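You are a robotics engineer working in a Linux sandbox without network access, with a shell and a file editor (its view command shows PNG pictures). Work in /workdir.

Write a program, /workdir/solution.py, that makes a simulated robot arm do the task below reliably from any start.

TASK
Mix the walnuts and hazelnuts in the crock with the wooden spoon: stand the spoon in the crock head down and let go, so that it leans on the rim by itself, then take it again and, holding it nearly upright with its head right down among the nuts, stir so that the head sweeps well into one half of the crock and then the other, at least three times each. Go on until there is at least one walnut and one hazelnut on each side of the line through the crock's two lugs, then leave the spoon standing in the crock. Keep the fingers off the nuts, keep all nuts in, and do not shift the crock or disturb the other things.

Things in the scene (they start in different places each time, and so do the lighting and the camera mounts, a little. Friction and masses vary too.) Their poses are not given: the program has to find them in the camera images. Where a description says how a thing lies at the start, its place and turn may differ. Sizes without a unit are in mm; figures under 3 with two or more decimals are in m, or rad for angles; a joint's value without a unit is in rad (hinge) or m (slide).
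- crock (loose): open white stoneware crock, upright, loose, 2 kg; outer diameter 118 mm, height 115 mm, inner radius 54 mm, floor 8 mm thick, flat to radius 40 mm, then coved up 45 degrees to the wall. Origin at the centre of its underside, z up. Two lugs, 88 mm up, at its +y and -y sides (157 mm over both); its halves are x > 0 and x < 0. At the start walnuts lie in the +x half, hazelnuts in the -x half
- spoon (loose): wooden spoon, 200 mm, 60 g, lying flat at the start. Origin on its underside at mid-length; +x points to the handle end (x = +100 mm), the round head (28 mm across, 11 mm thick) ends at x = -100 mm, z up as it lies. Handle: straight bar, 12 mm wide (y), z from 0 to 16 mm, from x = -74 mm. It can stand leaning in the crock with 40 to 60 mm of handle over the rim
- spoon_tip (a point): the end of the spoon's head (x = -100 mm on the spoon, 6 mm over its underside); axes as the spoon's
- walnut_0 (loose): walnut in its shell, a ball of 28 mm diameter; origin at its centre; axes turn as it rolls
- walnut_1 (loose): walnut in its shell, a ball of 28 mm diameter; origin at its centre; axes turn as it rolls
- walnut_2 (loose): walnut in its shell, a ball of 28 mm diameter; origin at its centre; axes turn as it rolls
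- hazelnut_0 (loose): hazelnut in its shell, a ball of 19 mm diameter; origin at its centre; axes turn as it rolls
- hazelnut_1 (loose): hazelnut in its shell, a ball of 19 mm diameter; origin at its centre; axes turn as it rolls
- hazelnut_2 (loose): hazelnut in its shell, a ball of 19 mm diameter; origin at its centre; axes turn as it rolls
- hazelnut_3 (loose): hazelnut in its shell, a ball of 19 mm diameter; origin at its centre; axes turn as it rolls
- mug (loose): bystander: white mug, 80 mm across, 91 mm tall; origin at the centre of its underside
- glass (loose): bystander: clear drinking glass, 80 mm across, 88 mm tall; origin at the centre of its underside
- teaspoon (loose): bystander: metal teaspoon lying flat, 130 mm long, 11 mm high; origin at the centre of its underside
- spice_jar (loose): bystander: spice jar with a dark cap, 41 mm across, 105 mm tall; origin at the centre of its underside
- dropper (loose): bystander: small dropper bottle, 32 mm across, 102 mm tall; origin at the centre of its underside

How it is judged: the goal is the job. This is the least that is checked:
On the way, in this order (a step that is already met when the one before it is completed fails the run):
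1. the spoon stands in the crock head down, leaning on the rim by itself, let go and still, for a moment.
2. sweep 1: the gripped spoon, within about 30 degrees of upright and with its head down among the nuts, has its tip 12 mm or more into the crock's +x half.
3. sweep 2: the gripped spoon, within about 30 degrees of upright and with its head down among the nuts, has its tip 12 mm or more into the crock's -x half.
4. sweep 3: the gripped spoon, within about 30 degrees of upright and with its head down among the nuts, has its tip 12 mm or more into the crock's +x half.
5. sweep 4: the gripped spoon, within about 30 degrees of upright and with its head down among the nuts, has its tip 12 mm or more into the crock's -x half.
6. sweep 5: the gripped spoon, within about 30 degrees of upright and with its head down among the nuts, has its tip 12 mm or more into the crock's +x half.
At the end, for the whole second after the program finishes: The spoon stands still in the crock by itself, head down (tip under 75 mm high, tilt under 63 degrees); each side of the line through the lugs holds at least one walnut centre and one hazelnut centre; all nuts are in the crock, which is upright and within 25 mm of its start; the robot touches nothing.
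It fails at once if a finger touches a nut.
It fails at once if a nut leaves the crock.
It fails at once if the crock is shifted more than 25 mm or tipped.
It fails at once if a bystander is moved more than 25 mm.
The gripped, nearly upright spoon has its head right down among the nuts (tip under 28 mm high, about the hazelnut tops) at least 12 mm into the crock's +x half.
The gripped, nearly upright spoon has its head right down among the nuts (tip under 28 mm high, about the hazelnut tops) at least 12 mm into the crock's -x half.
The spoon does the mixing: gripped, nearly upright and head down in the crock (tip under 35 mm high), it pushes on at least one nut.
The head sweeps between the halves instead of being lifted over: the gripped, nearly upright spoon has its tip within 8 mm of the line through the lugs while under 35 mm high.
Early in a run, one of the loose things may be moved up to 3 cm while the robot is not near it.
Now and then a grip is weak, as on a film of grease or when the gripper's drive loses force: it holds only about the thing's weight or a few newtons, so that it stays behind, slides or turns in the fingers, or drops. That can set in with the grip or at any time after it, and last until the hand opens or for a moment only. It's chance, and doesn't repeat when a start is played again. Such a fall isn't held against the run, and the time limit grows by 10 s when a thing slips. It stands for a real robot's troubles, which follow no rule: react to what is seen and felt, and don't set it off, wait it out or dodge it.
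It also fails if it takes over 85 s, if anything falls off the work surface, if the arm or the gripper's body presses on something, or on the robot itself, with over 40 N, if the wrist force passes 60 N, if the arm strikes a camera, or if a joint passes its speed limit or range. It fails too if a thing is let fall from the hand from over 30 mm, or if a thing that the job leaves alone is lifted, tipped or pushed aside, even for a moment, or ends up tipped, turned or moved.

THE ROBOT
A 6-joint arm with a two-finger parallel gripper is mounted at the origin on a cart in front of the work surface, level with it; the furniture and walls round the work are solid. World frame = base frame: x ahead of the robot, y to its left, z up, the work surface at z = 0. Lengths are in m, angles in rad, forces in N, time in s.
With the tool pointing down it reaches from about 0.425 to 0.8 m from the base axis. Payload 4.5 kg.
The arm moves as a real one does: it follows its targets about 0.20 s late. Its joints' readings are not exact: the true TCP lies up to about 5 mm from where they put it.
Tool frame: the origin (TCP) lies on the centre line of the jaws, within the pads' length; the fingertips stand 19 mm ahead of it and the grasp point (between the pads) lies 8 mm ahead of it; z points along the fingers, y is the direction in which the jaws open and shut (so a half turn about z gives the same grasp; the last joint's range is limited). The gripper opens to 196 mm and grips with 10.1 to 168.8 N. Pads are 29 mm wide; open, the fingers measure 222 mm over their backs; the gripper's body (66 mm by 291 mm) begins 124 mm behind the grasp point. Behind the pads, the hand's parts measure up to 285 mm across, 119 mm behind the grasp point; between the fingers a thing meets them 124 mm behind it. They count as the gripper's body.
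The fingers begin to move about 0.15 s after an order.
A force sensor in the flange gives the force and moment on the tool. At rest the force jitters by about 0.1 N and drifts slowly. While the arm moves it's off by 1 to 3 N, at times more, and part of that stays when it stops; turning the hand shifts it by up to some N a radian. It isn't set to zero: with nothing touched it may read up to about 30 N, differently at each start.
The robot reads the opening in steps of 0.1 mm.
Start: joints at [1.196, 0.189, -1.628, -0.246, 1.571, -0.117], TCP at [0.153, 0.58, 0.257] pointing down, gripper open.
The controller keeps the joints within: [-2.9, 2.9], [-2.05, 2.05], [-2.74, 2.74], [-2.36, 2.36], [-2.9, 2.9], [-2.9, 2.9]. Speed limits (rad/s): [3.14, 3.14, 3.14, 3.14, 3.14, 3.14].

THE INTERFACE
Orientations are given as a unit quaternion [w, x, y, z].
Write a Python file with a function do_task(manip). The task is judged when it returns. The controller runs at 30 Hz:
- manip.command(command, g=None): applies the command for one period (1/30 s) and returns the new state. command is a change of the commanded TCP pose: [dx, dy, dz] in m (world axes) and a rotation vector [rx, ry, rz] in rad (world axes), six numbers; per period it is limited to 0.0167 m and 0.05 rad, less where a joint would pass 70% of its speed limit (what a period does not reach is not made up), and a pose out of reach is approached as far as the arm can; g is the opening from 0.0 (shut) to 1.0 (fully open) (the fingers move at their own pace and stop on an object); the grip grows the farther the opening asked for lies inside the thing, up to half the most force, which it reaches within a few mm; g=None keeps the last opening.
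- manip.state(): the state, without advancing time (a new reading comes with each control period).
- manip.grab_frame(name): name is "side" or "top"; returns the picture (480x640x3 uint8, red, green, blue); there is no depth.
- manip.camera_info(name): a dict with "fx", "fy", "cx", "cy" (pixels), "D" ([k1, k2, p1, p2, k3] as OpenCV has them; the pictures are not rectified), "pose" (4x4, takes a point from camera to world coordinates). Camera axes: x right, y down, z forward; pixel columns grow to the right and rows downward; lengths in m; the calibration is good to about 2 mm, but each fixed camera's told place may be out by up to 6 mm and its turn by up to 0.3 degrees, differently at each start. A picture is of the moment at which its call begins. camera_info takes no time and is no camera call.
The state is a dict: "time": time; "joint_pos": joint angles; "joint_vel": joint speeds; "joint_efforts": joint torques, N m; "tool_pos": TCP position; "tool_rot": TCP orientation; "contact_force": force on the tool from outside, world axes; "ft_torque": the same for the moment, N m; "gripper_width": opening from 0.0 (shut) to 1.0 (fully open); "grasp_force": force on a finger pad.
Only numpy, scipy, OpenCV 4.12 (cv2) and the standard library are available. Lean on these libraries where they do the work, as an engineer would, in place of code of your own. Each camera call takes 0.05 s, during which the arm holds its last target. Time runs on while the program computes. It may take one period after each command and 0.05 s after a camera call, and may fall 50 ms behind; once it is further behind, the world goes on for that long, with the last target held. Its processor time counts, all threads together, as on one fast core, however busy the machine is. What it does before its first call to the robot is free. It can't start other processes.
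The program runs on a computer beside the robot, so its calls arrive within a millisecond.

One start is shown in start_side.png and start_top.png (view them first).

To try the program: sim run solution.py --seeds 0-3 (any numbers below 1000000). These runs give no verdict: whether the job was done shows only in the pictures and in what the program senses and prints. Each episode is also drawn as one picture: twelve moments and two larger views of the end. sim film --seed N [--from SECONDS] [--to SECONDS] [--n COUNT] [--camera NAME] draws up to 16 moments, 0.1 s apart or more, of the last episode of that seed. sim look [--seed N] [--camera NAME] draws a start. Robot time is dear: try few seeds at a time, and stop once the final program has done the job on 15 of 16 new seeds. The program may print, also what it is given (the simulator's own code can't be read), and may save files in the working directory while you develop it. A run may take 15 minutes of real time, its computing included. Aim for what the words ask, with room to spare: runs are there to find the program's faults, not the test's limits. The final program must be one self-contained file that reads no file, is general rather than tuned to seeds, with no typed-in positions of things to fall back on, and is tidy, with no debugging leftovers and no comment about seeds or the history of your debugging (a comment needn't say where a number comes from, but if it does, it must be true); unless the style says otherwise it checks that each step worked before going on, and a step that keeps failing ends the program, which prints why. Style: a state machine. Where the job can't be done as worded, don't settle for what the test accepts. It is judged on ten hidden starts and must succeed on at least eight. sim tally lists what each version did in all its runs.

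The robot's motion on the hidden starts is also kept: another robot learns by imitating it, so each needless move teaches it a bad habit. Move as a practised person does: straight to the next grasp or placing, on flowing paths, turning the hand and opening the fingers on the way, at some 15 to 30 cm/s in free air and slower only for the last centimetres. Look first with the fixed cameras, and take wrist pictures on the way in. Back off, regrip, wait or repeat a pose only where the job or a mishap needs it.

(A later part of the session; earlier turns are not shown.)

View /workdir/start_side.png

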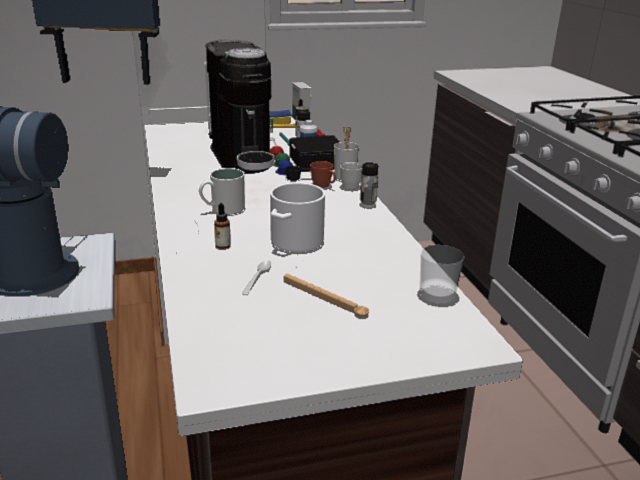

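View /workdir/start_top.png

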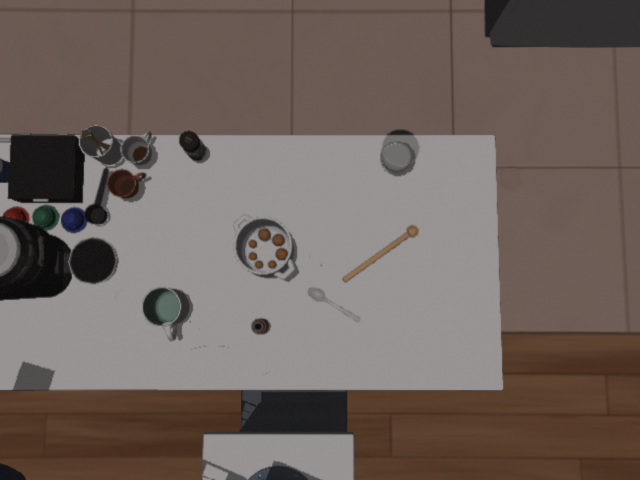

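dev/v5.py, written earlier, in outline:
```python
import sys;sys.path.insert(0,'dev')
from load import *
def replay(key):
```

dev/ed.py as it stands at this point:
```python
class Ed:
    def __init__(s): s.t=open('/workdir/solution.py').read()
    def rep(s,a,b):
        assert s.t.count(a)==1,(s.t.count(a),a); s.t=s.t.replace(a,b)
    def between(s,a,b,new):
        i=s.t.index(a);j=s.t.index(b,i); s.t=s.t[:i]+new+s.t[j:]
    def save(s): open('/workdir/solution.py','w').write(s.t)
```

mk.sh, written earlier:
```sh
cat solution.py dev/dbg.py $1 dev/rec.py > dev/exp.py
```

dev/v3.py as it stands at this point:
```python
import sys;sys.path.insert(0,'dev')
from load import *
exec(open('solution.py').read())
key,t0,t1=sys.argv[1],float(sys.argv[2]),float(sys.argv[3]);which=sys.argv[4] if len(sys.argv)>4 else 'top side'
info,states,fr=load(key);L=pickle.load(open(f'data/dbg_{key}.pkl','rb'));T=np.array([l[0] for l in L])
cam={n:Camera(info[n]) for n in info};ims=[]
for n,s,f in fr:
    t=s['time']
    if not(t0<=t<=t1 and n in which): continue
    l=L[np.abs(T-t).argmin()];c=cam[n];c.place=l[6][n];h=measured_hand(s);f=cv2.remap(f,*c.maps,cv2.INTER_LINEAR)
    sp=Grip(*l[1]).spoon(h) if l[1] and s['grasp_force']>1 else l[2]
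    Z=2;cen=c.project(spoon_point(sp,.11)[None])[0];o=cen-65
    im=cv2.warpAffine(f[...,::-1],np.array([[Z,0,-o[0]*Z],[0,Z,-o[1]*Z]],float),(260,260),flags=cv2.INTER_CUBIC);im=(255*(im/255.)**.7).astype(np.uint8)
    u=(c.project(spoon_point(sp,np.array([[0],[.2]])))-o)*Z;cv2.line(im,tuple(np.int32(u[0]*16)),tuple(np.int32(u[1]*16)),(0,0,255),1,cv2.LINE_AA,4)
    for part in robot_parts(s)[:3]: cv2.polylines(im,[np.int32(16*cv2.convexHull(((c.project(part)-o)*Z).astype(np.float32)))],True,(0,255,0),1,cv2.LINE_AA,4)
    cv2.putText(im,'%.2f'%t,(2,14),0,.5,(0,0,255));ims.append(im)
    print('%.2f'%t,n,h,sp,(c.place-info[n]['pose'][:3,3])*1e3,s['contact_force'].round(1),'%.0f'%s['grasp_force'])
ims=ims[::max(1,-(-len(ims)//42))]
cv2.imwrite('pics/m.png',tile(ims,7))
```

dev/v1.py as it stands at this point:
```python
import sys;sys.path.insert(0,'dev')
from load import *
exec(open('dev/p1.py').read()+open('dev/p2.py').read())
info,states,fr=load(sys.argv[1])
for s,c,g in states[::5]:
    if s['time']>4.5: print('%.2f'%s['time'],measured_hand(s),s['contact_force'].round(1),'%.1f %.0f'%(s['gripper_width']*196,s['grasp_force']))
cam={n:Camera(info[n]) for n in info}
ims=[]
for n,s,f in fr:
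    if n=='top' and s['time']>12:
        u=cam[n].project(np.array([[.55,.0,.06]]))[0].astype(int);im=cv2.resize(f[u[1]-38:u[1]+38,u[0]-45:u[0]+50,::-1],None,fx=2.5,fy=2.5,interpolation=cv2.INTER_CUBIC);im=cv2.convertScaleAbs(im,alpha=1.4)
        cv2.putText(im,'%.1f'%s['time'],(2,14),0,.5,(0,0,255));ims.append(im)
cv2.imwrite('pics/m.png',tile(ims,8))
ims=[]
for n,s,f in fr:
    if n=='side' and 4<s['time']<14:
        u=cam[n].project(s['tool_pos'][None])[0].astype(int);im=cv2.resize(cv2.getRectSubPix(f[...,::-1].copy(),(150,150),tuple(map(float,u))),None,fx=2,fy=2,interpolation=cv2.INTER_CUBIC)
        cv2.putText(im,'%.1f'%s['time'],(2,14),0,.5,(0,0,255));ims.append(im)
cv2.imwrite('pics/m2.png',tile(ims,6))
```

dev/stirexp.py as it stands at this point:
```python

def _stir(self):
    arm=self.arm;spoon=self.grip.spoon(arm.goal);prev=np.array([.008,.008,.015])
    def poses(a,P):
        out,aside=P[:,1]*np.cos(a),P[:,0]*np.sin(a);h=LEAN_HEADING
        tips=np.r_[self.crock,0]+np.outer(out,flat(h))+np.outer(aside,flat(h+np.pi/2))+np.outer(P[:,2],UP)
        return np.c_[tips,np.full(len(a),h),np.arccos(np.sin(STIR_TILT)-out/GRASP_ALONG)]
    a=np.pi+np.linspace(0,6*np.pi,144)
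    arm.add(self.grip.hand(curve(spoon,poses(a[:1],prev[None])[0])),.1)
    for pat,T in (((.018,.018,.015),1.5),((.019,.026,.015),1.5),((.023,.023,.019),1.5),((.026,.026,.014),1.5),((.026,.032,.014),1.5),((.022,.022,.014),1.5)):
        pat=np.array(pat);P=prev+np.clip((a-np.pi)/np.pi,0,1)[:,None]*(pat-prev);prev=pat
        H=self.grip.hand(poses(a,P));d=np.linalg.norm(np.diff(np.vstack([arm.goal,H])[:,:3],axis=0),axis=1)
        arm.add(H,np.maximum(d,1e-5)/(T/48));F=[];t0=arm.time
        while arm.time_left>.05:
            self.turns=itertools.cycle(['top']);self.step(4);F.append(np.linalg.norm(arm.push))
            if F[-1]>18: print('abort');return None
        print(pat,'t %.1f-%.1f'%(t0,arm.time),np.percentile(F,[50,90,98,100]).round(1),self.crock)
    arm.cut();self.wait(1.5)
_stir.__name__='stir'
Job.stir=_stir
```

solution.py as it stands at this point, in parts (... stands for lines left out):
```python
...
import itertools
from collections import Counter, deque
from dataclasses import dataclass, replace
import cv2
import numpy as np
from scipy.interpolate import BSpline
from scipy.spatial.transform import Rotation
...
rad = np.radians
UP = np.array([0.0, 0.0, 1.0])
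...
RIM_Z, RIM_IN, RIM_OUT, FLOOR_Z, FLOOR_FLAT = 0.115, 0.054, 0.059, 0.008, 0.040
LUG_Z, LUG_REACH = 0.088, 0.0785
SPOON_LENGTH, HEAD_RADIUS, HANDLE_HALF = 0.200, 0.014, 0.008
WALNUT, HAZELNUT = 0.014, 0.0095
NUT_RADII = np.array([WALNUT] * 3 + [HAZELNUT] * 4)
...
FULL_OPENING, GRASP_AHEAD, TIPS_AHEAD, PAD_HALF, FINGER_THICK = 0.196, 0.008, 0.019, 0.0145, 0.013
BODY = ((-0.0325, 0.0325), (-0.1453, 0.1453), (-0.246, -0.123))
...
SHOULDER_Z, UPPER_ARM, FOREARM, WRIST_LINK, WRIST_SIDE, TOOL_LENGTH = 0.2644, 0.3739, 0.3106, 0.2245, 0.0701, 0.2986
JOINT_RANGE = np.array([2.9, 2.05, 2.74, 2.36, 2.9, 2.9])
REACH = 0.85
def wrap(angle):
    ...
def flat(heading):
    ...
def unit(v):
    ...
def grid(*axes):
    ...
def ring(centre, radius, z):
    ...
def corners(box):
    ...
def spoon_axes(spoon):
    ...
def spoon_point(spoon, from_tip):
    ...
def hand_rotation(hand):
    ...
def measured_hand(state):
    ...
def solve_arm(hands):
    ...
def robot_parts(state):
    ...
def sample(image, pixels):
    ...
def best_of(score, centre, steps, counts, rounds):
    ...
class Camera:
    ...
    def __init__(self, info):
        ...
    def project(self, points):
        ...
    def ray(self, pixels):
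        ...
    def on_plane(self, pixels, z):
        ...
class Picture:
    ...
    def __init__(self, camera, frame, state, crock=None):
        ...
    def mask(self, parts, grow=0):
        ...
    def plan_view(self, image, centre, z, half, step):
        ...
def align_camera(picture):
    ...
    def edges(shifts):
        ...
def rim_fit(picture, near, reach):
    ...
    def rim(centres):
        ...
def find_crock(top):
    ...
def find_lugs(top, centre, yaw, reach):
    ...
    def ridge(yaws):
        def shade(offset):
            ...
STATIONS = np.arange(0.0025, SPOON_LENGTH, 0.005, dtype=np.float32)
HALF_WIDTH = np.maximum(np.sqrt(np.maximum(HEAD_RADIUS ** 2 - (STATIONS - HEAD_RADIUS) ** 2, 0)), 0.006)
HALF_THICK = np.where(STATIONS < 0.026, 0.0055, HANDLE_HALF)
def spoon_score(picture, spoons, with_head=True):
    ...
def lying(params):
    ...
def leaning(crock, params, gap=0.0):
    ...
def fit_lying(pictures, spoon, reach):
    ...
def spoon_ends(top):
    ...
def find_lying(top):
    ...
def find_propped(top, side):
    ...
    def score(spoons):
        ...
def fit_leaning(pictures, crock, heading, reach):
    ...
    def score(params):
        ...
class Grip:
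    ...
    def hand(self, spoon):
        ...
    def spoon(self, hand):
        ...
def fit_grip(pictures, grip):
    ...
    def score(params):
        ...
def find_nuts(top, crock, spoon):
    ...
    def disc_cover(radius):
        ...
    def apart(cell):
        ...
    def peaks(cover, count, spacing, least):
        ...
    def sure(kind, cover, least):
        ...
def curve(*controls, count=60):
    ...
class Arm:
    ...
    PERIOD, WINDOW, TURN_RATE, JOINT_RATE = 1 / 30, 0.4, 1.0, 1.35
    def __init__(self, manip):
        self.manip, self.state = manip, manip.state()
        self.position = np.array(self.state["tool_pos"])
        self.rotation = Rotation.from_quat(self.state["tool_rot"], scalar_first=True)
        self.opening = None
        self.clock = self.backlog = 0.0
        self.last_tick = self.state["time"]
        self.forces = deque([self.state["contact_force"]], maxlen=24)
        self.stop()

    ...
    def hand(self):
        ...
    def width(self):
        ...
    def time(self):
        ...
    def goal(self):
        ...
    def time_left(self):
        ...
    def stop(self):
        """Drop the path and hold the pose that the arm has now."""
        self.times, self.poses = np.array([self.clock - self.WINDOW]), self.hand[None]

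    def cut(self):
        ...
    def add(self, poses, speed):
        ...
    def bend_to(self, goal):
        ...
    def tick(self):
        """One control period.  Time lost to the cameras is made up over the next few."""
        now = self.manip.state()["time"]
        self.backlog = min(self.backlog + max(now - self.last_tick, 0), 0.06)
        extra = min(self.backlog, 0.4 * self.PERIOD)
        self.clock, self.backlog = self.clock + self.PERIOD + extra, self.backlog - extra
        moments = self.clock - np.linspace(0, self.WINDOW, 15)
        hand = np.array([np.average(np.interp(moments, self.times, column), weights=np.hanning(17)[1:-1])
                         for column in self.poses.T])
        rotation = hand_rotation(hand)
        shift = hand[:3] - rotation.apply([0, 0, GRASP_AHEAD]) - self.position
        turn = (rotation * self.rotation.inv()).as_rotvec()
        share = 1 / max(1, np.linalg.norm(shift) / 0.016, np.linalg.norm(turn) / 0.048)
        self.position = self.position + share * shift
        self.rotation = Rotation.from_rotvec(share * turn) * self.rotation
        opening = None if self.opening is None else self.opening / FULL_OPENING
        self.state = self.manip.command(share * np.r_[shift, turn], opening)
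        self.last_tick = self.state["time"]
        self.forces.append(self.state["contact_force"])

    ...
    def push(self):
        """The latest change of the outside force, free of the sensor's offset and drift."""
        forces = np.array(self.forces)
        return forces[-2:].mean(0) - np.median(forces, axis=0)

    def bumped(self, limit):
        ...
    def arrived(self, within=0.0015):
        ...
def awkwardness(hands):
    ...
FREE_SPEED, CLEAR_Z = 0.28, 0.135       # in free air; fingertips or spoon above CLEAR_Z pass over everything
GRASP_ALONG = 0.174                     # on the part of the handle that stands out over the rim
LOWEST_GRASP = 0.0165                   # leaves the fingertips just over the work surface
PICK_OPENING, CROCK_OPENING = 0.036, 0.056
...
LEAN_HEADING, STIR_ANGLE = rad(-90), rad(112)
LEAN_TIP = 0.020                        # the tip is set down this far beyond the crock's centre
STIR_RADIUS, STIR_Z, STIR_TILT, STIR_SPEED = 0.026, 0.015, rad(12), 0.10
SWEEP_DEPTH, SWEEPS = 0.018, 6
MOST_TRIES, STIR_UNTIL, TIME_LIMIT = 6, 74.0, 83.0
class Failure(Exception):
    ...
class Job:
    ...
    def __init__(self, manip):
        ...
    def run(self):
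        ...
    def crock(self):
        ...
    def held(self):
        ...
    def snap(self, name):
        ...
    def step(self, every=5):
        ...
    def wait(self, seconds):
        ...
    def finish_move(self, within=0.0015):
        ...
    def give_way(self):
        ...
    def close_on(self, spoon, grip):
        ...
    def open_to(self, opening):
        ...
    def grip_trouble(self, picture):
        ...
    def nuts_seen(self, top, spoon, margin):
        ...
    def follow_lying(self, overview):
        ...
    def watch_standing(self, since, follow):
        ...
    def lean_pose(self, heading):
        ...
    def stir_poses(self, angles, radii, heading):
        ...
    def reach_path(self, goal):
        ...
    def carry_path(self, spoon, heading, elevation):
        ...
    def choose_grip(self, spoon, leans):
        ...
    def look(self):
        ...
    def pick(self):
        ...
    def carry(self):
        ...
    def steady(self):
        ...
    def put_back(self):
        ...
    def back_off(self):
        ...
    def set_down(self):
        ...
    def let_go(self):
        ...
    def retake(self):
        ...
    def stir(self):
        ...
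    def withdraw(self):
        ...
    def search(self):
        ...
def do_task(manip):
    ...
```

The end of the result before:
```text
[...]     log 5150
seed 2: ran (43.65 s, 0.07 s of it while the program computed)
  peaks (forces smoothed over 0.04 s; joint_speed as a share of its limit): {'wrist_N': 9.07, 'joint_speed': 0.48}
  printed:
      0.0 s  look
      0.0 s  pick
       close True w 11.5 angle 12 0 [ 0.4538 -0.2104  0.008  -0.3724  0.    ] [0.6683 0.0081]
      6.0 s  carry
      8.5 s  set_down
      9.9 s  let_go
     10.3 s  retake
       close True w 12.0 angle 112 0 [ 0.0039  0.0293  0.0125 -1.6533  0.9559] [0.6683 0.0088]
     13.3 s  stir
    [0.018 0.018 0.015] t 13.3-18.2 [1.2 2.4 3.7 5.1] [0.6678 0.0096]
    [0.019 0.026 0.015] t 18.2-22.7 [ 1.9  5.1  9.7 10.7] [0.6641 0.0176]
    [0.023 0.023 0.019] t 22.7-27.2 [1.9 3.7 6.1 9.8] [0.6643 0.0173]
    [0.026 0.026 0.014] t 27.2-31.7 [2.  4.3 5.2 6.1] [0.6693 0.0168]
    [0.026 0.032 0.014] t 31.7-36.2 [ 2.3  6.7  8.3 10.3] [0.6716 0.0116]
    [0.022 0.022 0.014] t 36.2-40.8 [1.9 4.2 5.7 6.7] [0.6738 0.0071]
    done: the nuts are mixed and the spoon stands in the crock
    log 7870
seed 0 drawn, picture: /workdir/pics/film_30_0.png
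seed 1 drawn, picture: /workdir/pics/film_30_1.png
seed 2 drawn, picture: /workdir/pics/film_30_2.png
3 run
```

```bash
cd /workdir; cat > dev/v7.py <<'E'
import sys;sys.path.insert(0,'dev')
from v5 import *
def forces(key,t0,t1):
    info,states,fr=load(key);L=pickle.load(open(f'data/dbg_{key}.pkl','rb'));T=np.array([l[0] for l in L]);out=[]
    for s,_,_ in states:
        if t0<s['time']<t1:
            l=L[np.abs(T-s['time']).argmin()];sp=Grip(*l[1]).spoon(measured_hand(s));out.append(np.r_[s['time'],sp[:2]-l[3],sp[2],s['contact_force']])
    return np.array(out)
if __name__=='__main__':
  ims=[]
  for key,t0 in(('7388',13.8),('5150',17.6),('7870',13.3)):
    for k in range(6):
        D=forces(key,t0+.6+4.5*k,t0+.4+4.5*(k+1));F=D[:,4:]-np.median(D[:,4:],0);im=np.full((300,300,3),255,np.uint8)
        for d,f in zip(D,F):
            p=150+np.array([-d[2],-d[1]])*3000;q=p+np.array([-f[1],-f[0]])*6;cv2.line(im,tuple(p.astype(int)),tuple(q.astype(int)),(0,0,255) if f[2]>2 else (255,0,0) if f[2]<-2 else (0,0,0),1);cv2.circle(im,tuple(p.astype(int)),2,(0,150,0),-1)
        ims.append(im)
  cv2.imwrite('pics/m2.png',tile(ims,6))
  ims=[]
  for n,p,f,s,l in replay('7388'):
    if 13.7<p.time<23.5 and n=='top':
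        ims.append(show(p,f,np.r_[.68,-.022,.06],None,76,2.5 if 0 else 3)[:228])
  cv2.imwrite('pics/m.png',tile(ims,9))
E
python3 dev/v7.py
```

View /workdir/pics/m.png

View /workdir/pics/m2.png

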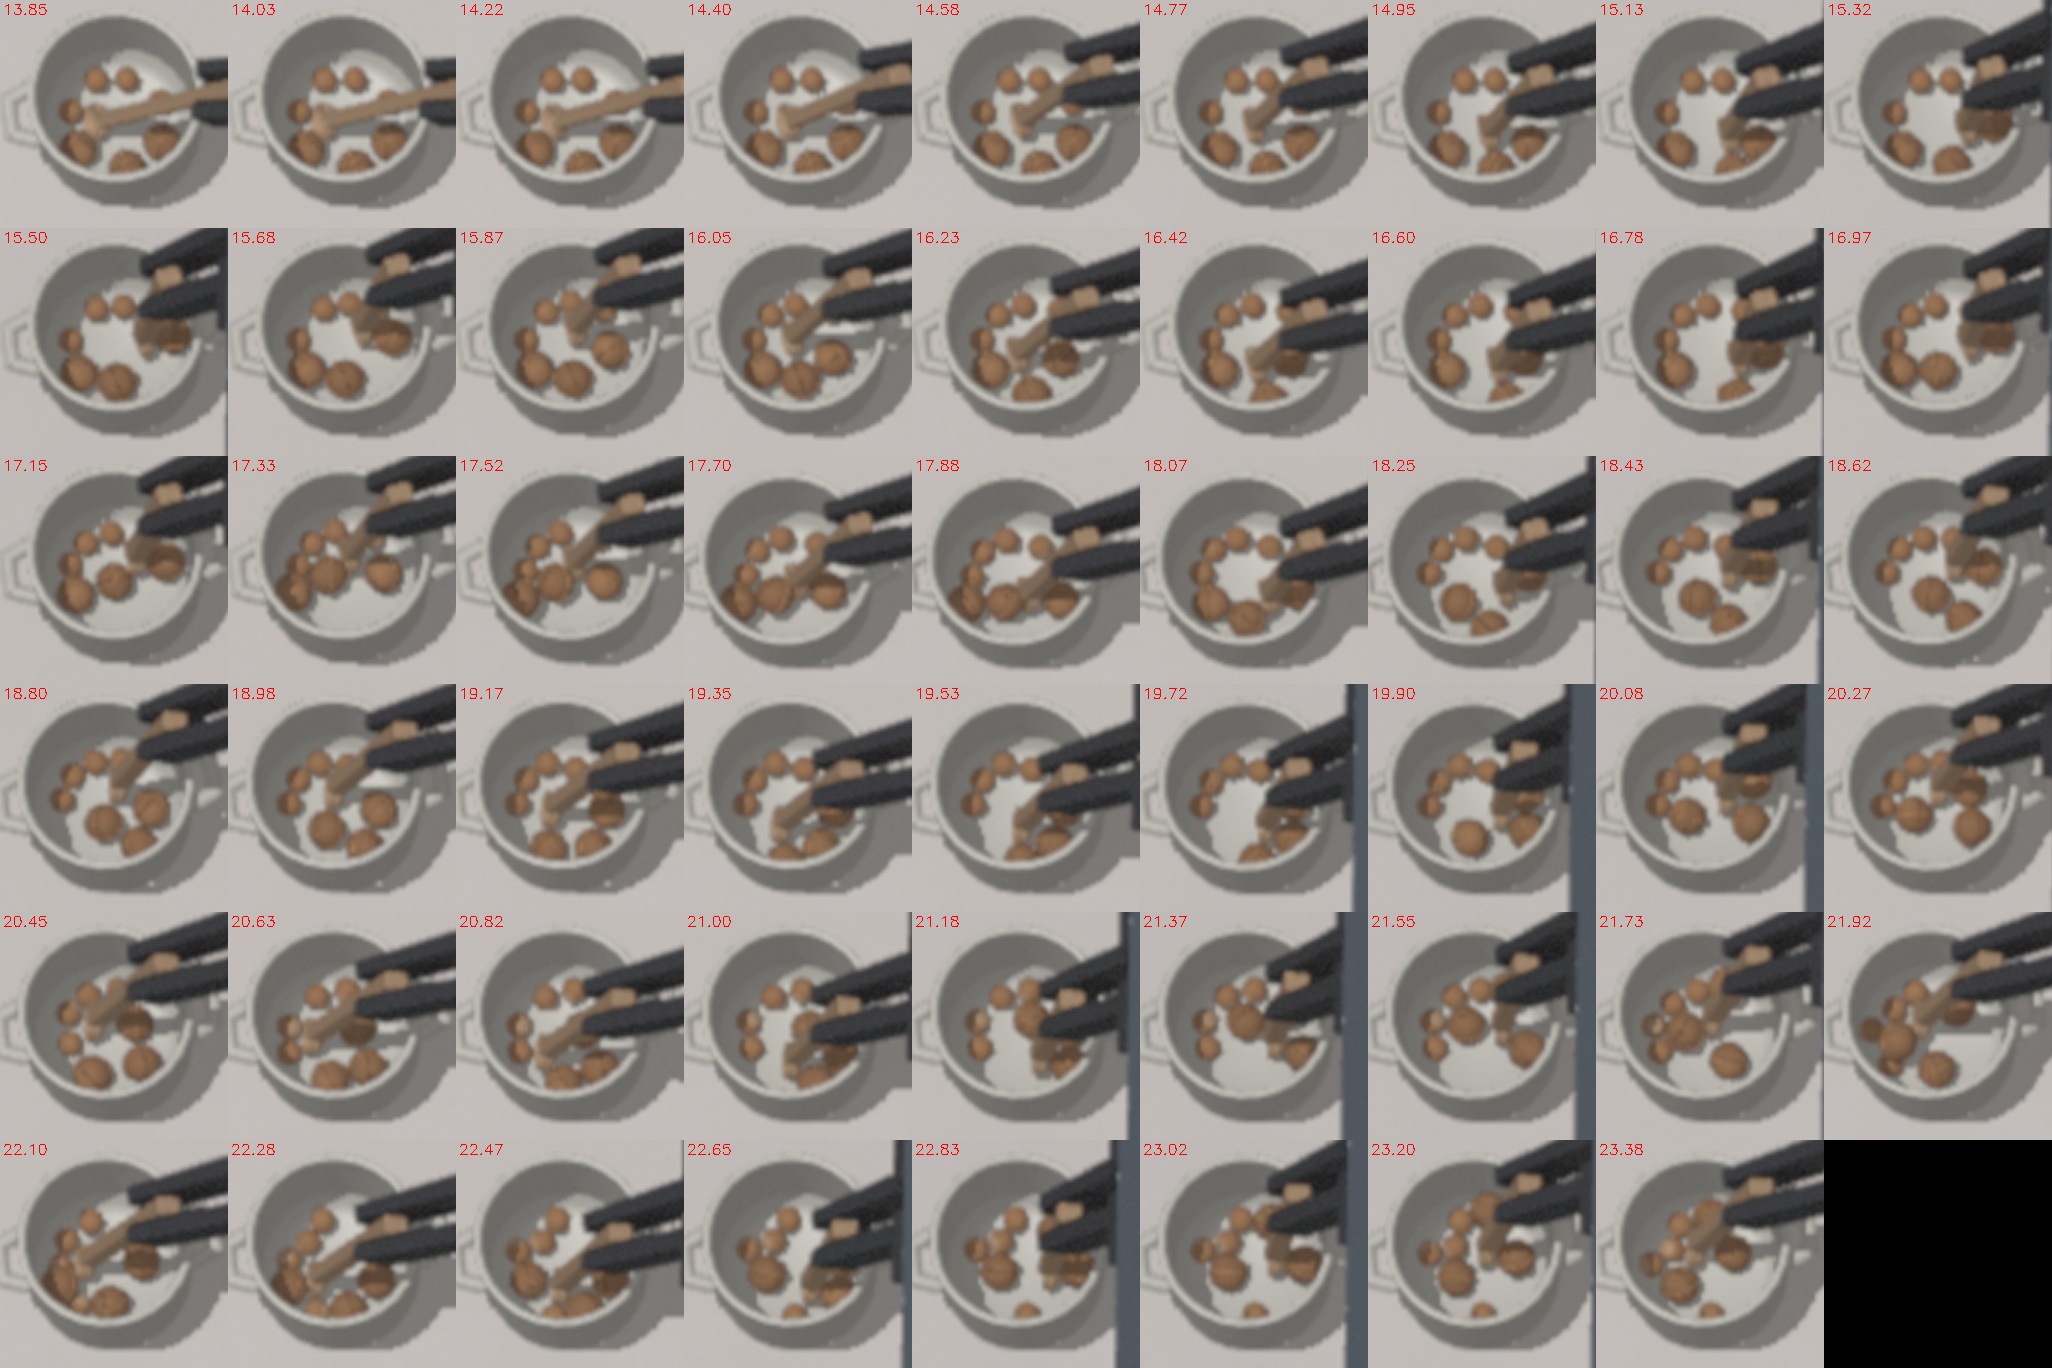

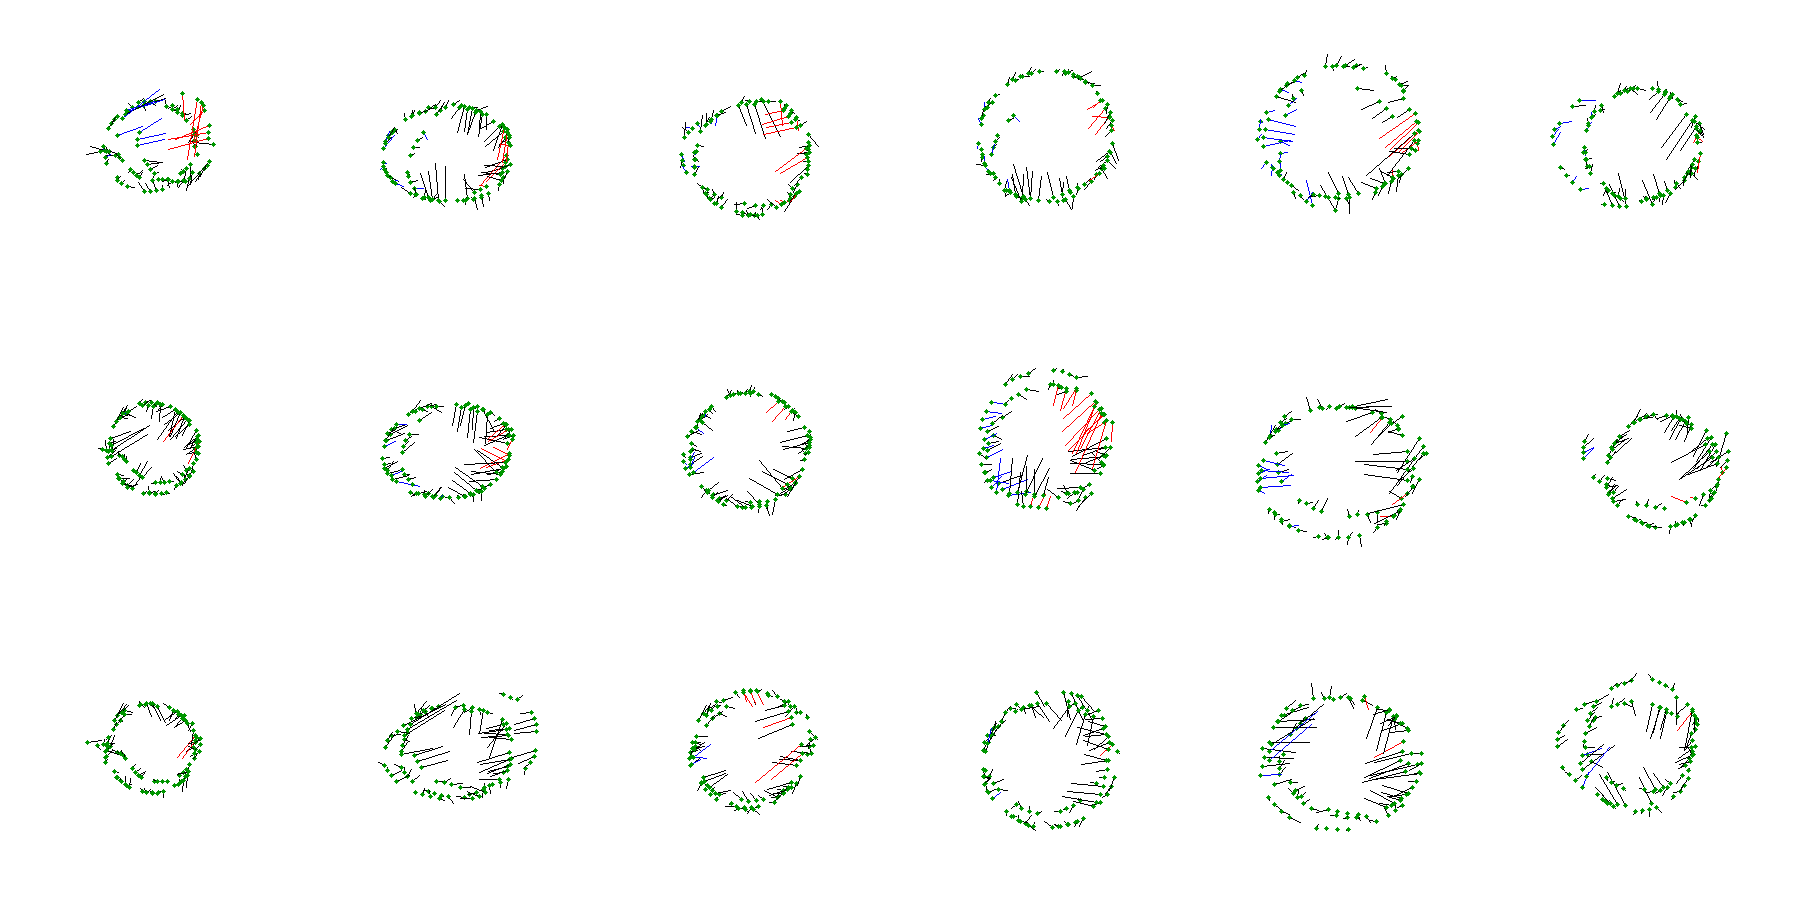

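```bash
cd /workdir; python3 - <<'E'
import sys;sys.path.insert(0,'dev')
from ed import Ed
e=Ed()
e.rep("maxlen=24)","maxlen=45)\n        self.soft = False       # whether the hand yields sideways to a push\n        self.yielded = np.zeros(3)")
e.rep('''        self.times, self.poses = np.array([self.clock - self.WINDOW]), self.hand[None]
''','''        self.times, self.poses = np.array([self.clock - self.WINDOW]), self.hand[None]
        self.yielded = np.zeros(3)
''')
e.rep('''        self.soft = False       # whether the hand yields sideways to a push
        self.yielded = np.zeros(3)''','''        self.soft = False       # whether the hand yields sideways to a push''')
e.rep('''        rotation = hand_rotation(hand)
        shift = hand[:3] -''','''        push = self.push * [1, 1, 0] * self.soft
        size = np.linalg.norm(push)
        self.yielded = 0.88 * self.yielded + push / (size + 1e-9) * 0.001 * np.clip(size - 2.0, 0, 4)
        rotation = hand_rotation(hand)
        shift = hand[:3] + self.yielded -''')
e.rep("return forces[-2:].mean(0) - np.median","return forces[-1] - np.median")
e.save()
E
cat > dev/stirexp.py <<'E'

def _stir(self):
    arm=self.arm;spoon=self.grip.spoon(arm.goal);prev=np.array([.008,.008,.016,12,.174,.002]);c0=self.crock
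    def poses(a,P):
        out,aside=P[:,1]*np.cos(a),P[:,0]*np.sin(a);h=LEAN_HEADING
        tips=np.r_[c0,0]+np.outer(out-P[:,5],flat(h))+np.outer(aside,flat(h+np.pi/2))+np.outer(P[:,2],UP)
        return np.c_[tips,np.full(len(a),h),np.arccos(np.sin(rad(P[:,3]))-out/P[:,4])]
    a=np.pi+np.linspace(0,6*np.pi,144)
    arm.add(self.grip.hand(curve(spoon,poses(a[:1],prev[None])[0])),.1)
    for pat,T,soft in (((.022,.022,.015,12,.174,.002),2.2,1),((.022,.022,.019,12,.174,.002),2.2,1),((.023,.023,.014,3,.12,.002),2.2,1),((.023,.023,.014,3,.12,.002),2.2,0),((.027,.027,.014,6,.174,.002),2.2,1)):
        pat=np.array(pat);P=prev+np.clip((a-np.pi)/np.pi,0,1)[:,None]*(pat-prev);prev=pat;c0=self.crock
        H=self.grip.hand(poses(a,P));d=np.linalg.norm(np.diff(np.vstack([arm.goal,H])[:,:3],axis=0),axis=1)
        arm.add(H,np.maximum(d,1e-5)/(T/48));F=[];t0=arm.time;C=[];D=[];Y=[]
        while arm.time_left>.05:
            arm.soft=bool(soft) and self.held[4]>rad(64)
            self.turns=itertools.cycle(['top']);self.step(6);F.append(np.linalg.norm(arm.push));C.append(self.rims['top'][1]*1.96);D.append(self.held[:2]-self.crock);Y.append(np.linalg.norm(arm.yielded))
            if F[-1]>18: print('abort');return None
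        C=np.array(C)
        print(pat,soft,'t %.1f-%.1f'%(t0,arm.time),'F',np.percentile(F,[50,90,98,100]).round(1),'crock max %.1f end %.1f'%(np.linalg.norm(C-C[0],axis=1).max(),np.linalg.norm(C[-1]-C[0])),'yield %.1f'%(max(Y)*1e3),(np.percentile(D,[5,95],axis=0).ravel()*1e3).round())
    arm.cut();self.wait(1.5)
_stir.__name__='stir'
Job.stir=_stir
E
sh mk.sh dev/stirexp.py; sim run dev/exp.py --seeds 0-2; sed -i 's/for k in range(6)/for k in range(5)/; s/t0+.6+4.5\*k,t0+.4+4.5\*(k+1)/t0+.9+6.6*k,t0+.4+6.6*(k+1)/; s/tile(ims,6)/tile(ims,5)/' dev/v7.py
```

```text
seed 0: ran (54.63 s, 0.07 s of it while the program computed)
  peaks (forces smoothed over 0.04 s; joint_speed as a share of its limit): {'wrist_N': 7.13, 'joint_speed': 0.49}
  printed:
      0.0 s  look
      0.0 s  pick
       close True w 11.5 angle 12 0 [ 0.4265 -0.2061  0.008   0.1775  0.    ] [ 0.6831 -0.0258]
      5.6 s  carry
       trouble 5.72 weak dangle 0 dalong 0 F 27
      5.7 s  steady
      6.4 s  put_back
      7.2 s  back_off
      8.4 s  pick
       close True w 11.5 angle 12 0 [ 0.4251 -0.1992  0.008   0.1611  0.    ] [ 0.6833 -0.0253]
     10.3 s  carry
     13.2 s  set_down
     14.7 s  let_go
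     15.1 s  retake
       close True w 12.7 angle 112 0 [ 0.0064  0.0326  0.014  -1.6865  0.923 ] [ 0.6826 -0.0246]
     18.3 s  stir
    [ 0.022  0.022  0.015 12.     0.174  0.002] 1 t 18.3-25.3 F [2.  3.2 4.  5.6] crock max 2.9 end 2.8 yield 7.9 [-18. -16.  22.  28.]
    [ 0.022  0.022  0.019 12.     0.174  0.002] 1 t 25.3-31.9 F [1.9 4.9 7.2 9.2] crock max 1.9 end 1.4 yield 12.3 [-18. -17.  18.  23.]
    [0.023 0.023 0.014 3.    0.12  0.002] 1 t 31.9-38.5 F [2.3 4.1 6.2 7.1] crock max 2.4 end 1.2 yield 11.2 [-22. -19.  17.  25.]
    [0.023 0.023 0.014 3.    0.12  0.002] 0 t 38.5-45.1 F [2.2 4.  6.4 7.9] crock max 4.6 end 3.0 yield 5.0 [-24. -17.  19.  24.]
    [0.027 0.027 0.014 6.    0.174 0.002] 1 t 45.1-51.7 F [2.  4.5 6.1 7. ] crock max 6.0 end 4.6 yield 13.1 [-24. -20.  20.  28.]
    done: the nuts are mixed and the spoon stands in the crock
    log 7388
seed 1: ran (49.1 s, 0.13 s of it while the program computed)
  peaks (forces smoothed over 0.04 s; joint_speed as a share of its limit): {'wrist_N': 8.38, 'joint_speed': 0.38}
  printed:
      0.0 s  look
      0.0 s  pick
       close True w 11.5 angle 12 1 [ 0.485  -0.1718  0.008  -2.1798  0.    ] [0.5537 0.018 ]
      5.9 s  carry
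      7.9 s  set_down
      9.4 s  let_go
      9.8 s  retake
       close True w 11.5 angle 112 1 [ 0.0014  0.0273  0.0125 -1.6035  0.9659] [0.5533 0.0207]
     12.7 s  stir
    [ 0.022  0.022  0.015 12.     0.174  0.002] 1 t 12.7-19.7 F [1.8 4.5 6.2 8.1] crock max 3.4 end 3.2 yield 13.0 [-19. -18.  16.  26.]
    [ 0.022  0.022  0.019 12.     0.174  0.002] 1 t 19.7-26.3 F [ 2.1  4.9  8.  11.3] crock max 3.1 end 2.3 yield 14.5 [-19. -17.  13.  23.]
    [0.023 0.023 0.014 3.    0.12  0.002] 1 t 26.3-32.9 F [2.3 4.4 6.7 9.5] crock max 4.1 end 4.1 yield 13.9 [-16. -19.  22.  25.]
    [0.023 0.023 0.014 3.    0.12  0.002] 0 t 32.9-39.5 F [1.9 4.8 8.3 9.5] crock max 6.4 end 3.2 yield 3.9 [-20. -18.  24.  25.]
    [0.027 0.027 0.014 6.    0.174 0.002] 1 t 39.5-46.1 F [2.3 4.4 6.2 7.6] crock max 3.1 end 2.3 yield 13.1 [-26. -20.  20.  25.]
    done: the nuts are mixed and the spoon stands in the crock
    log 5150
seed 2: ran (49.67 s, 0.08 s of it while the program computed)
  peaks (forces smoothed over 0.04 s; joint_speed as a share of its limit): {'wrist_N': 8.58, 'joint_speed': 0.48}
  printed:
      0.0 s  look
      0.0 s  pick
       close True w 11.5 angle 12 0 [ 0.4538 -0.2104  0.008  -0.3724  0.    ] [0.6683 0.0081]
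      6.0 s  carry
      8.5 s  set_down
      9.9 s  let_go
     10.3 s  retake
       close True w 12.0 angle 112 0 [ 0.0039  0.0293  0.0125 -1.6533  0.9559] [0.6683 0.0088]
     13.3 s  stir
    [ 0.022  0.022  0.015 12.     0.174  0.002] 1 t 13.3-20.3 F [1.4 3.3 5.1 6.3] crock max 2.0 end 1.6 yield 12.6 [-19. -19.  17.  26.]
    [ 0.022  0.022  0.019 12.     0.174  0.002] 1 t 20.3-26.9 F [ 1.3  4.1  7.2 10.9] crock max 2.9 end 2.9 yield 13.9 [-18. -16.  19.  23.]
    [0.023 0.023 0.014 3.    0.12  0.002] 1 t 26.9-33.5 F [1.8 3.1 5.1 6.2] crock max 2.9 end 2.6 yield 10.5 [-22. -18.  18.  23.]
    [0.023 0.023 0.014 3.    0.12  0.002] 0 t 33.5-40.1 F [1.6 3.3 5.4 6.4] crock max 1.8 end 0.3 yield 0.1 [-21. -18.  21.  24.]
    [0.027 0.027 0.014 6.    0.174 0.002] 1 t 40.1-46.8 F [1.9 5.  6.6 7.6] crock max 4.1 end 2.5 yield 13.2 [-23. -19.  20.  26.]
    done: the nuts are mixed and the spoon stands in the crock
    log 7870
seed 0 drawn, picture: /workdir/pics/film_33_0.png
seed 1 drawn, picture: /workdir/pics/film_33_1.png
seed 2 drawn, picture: /workdir/pics/film_33_2.png
3 run
```

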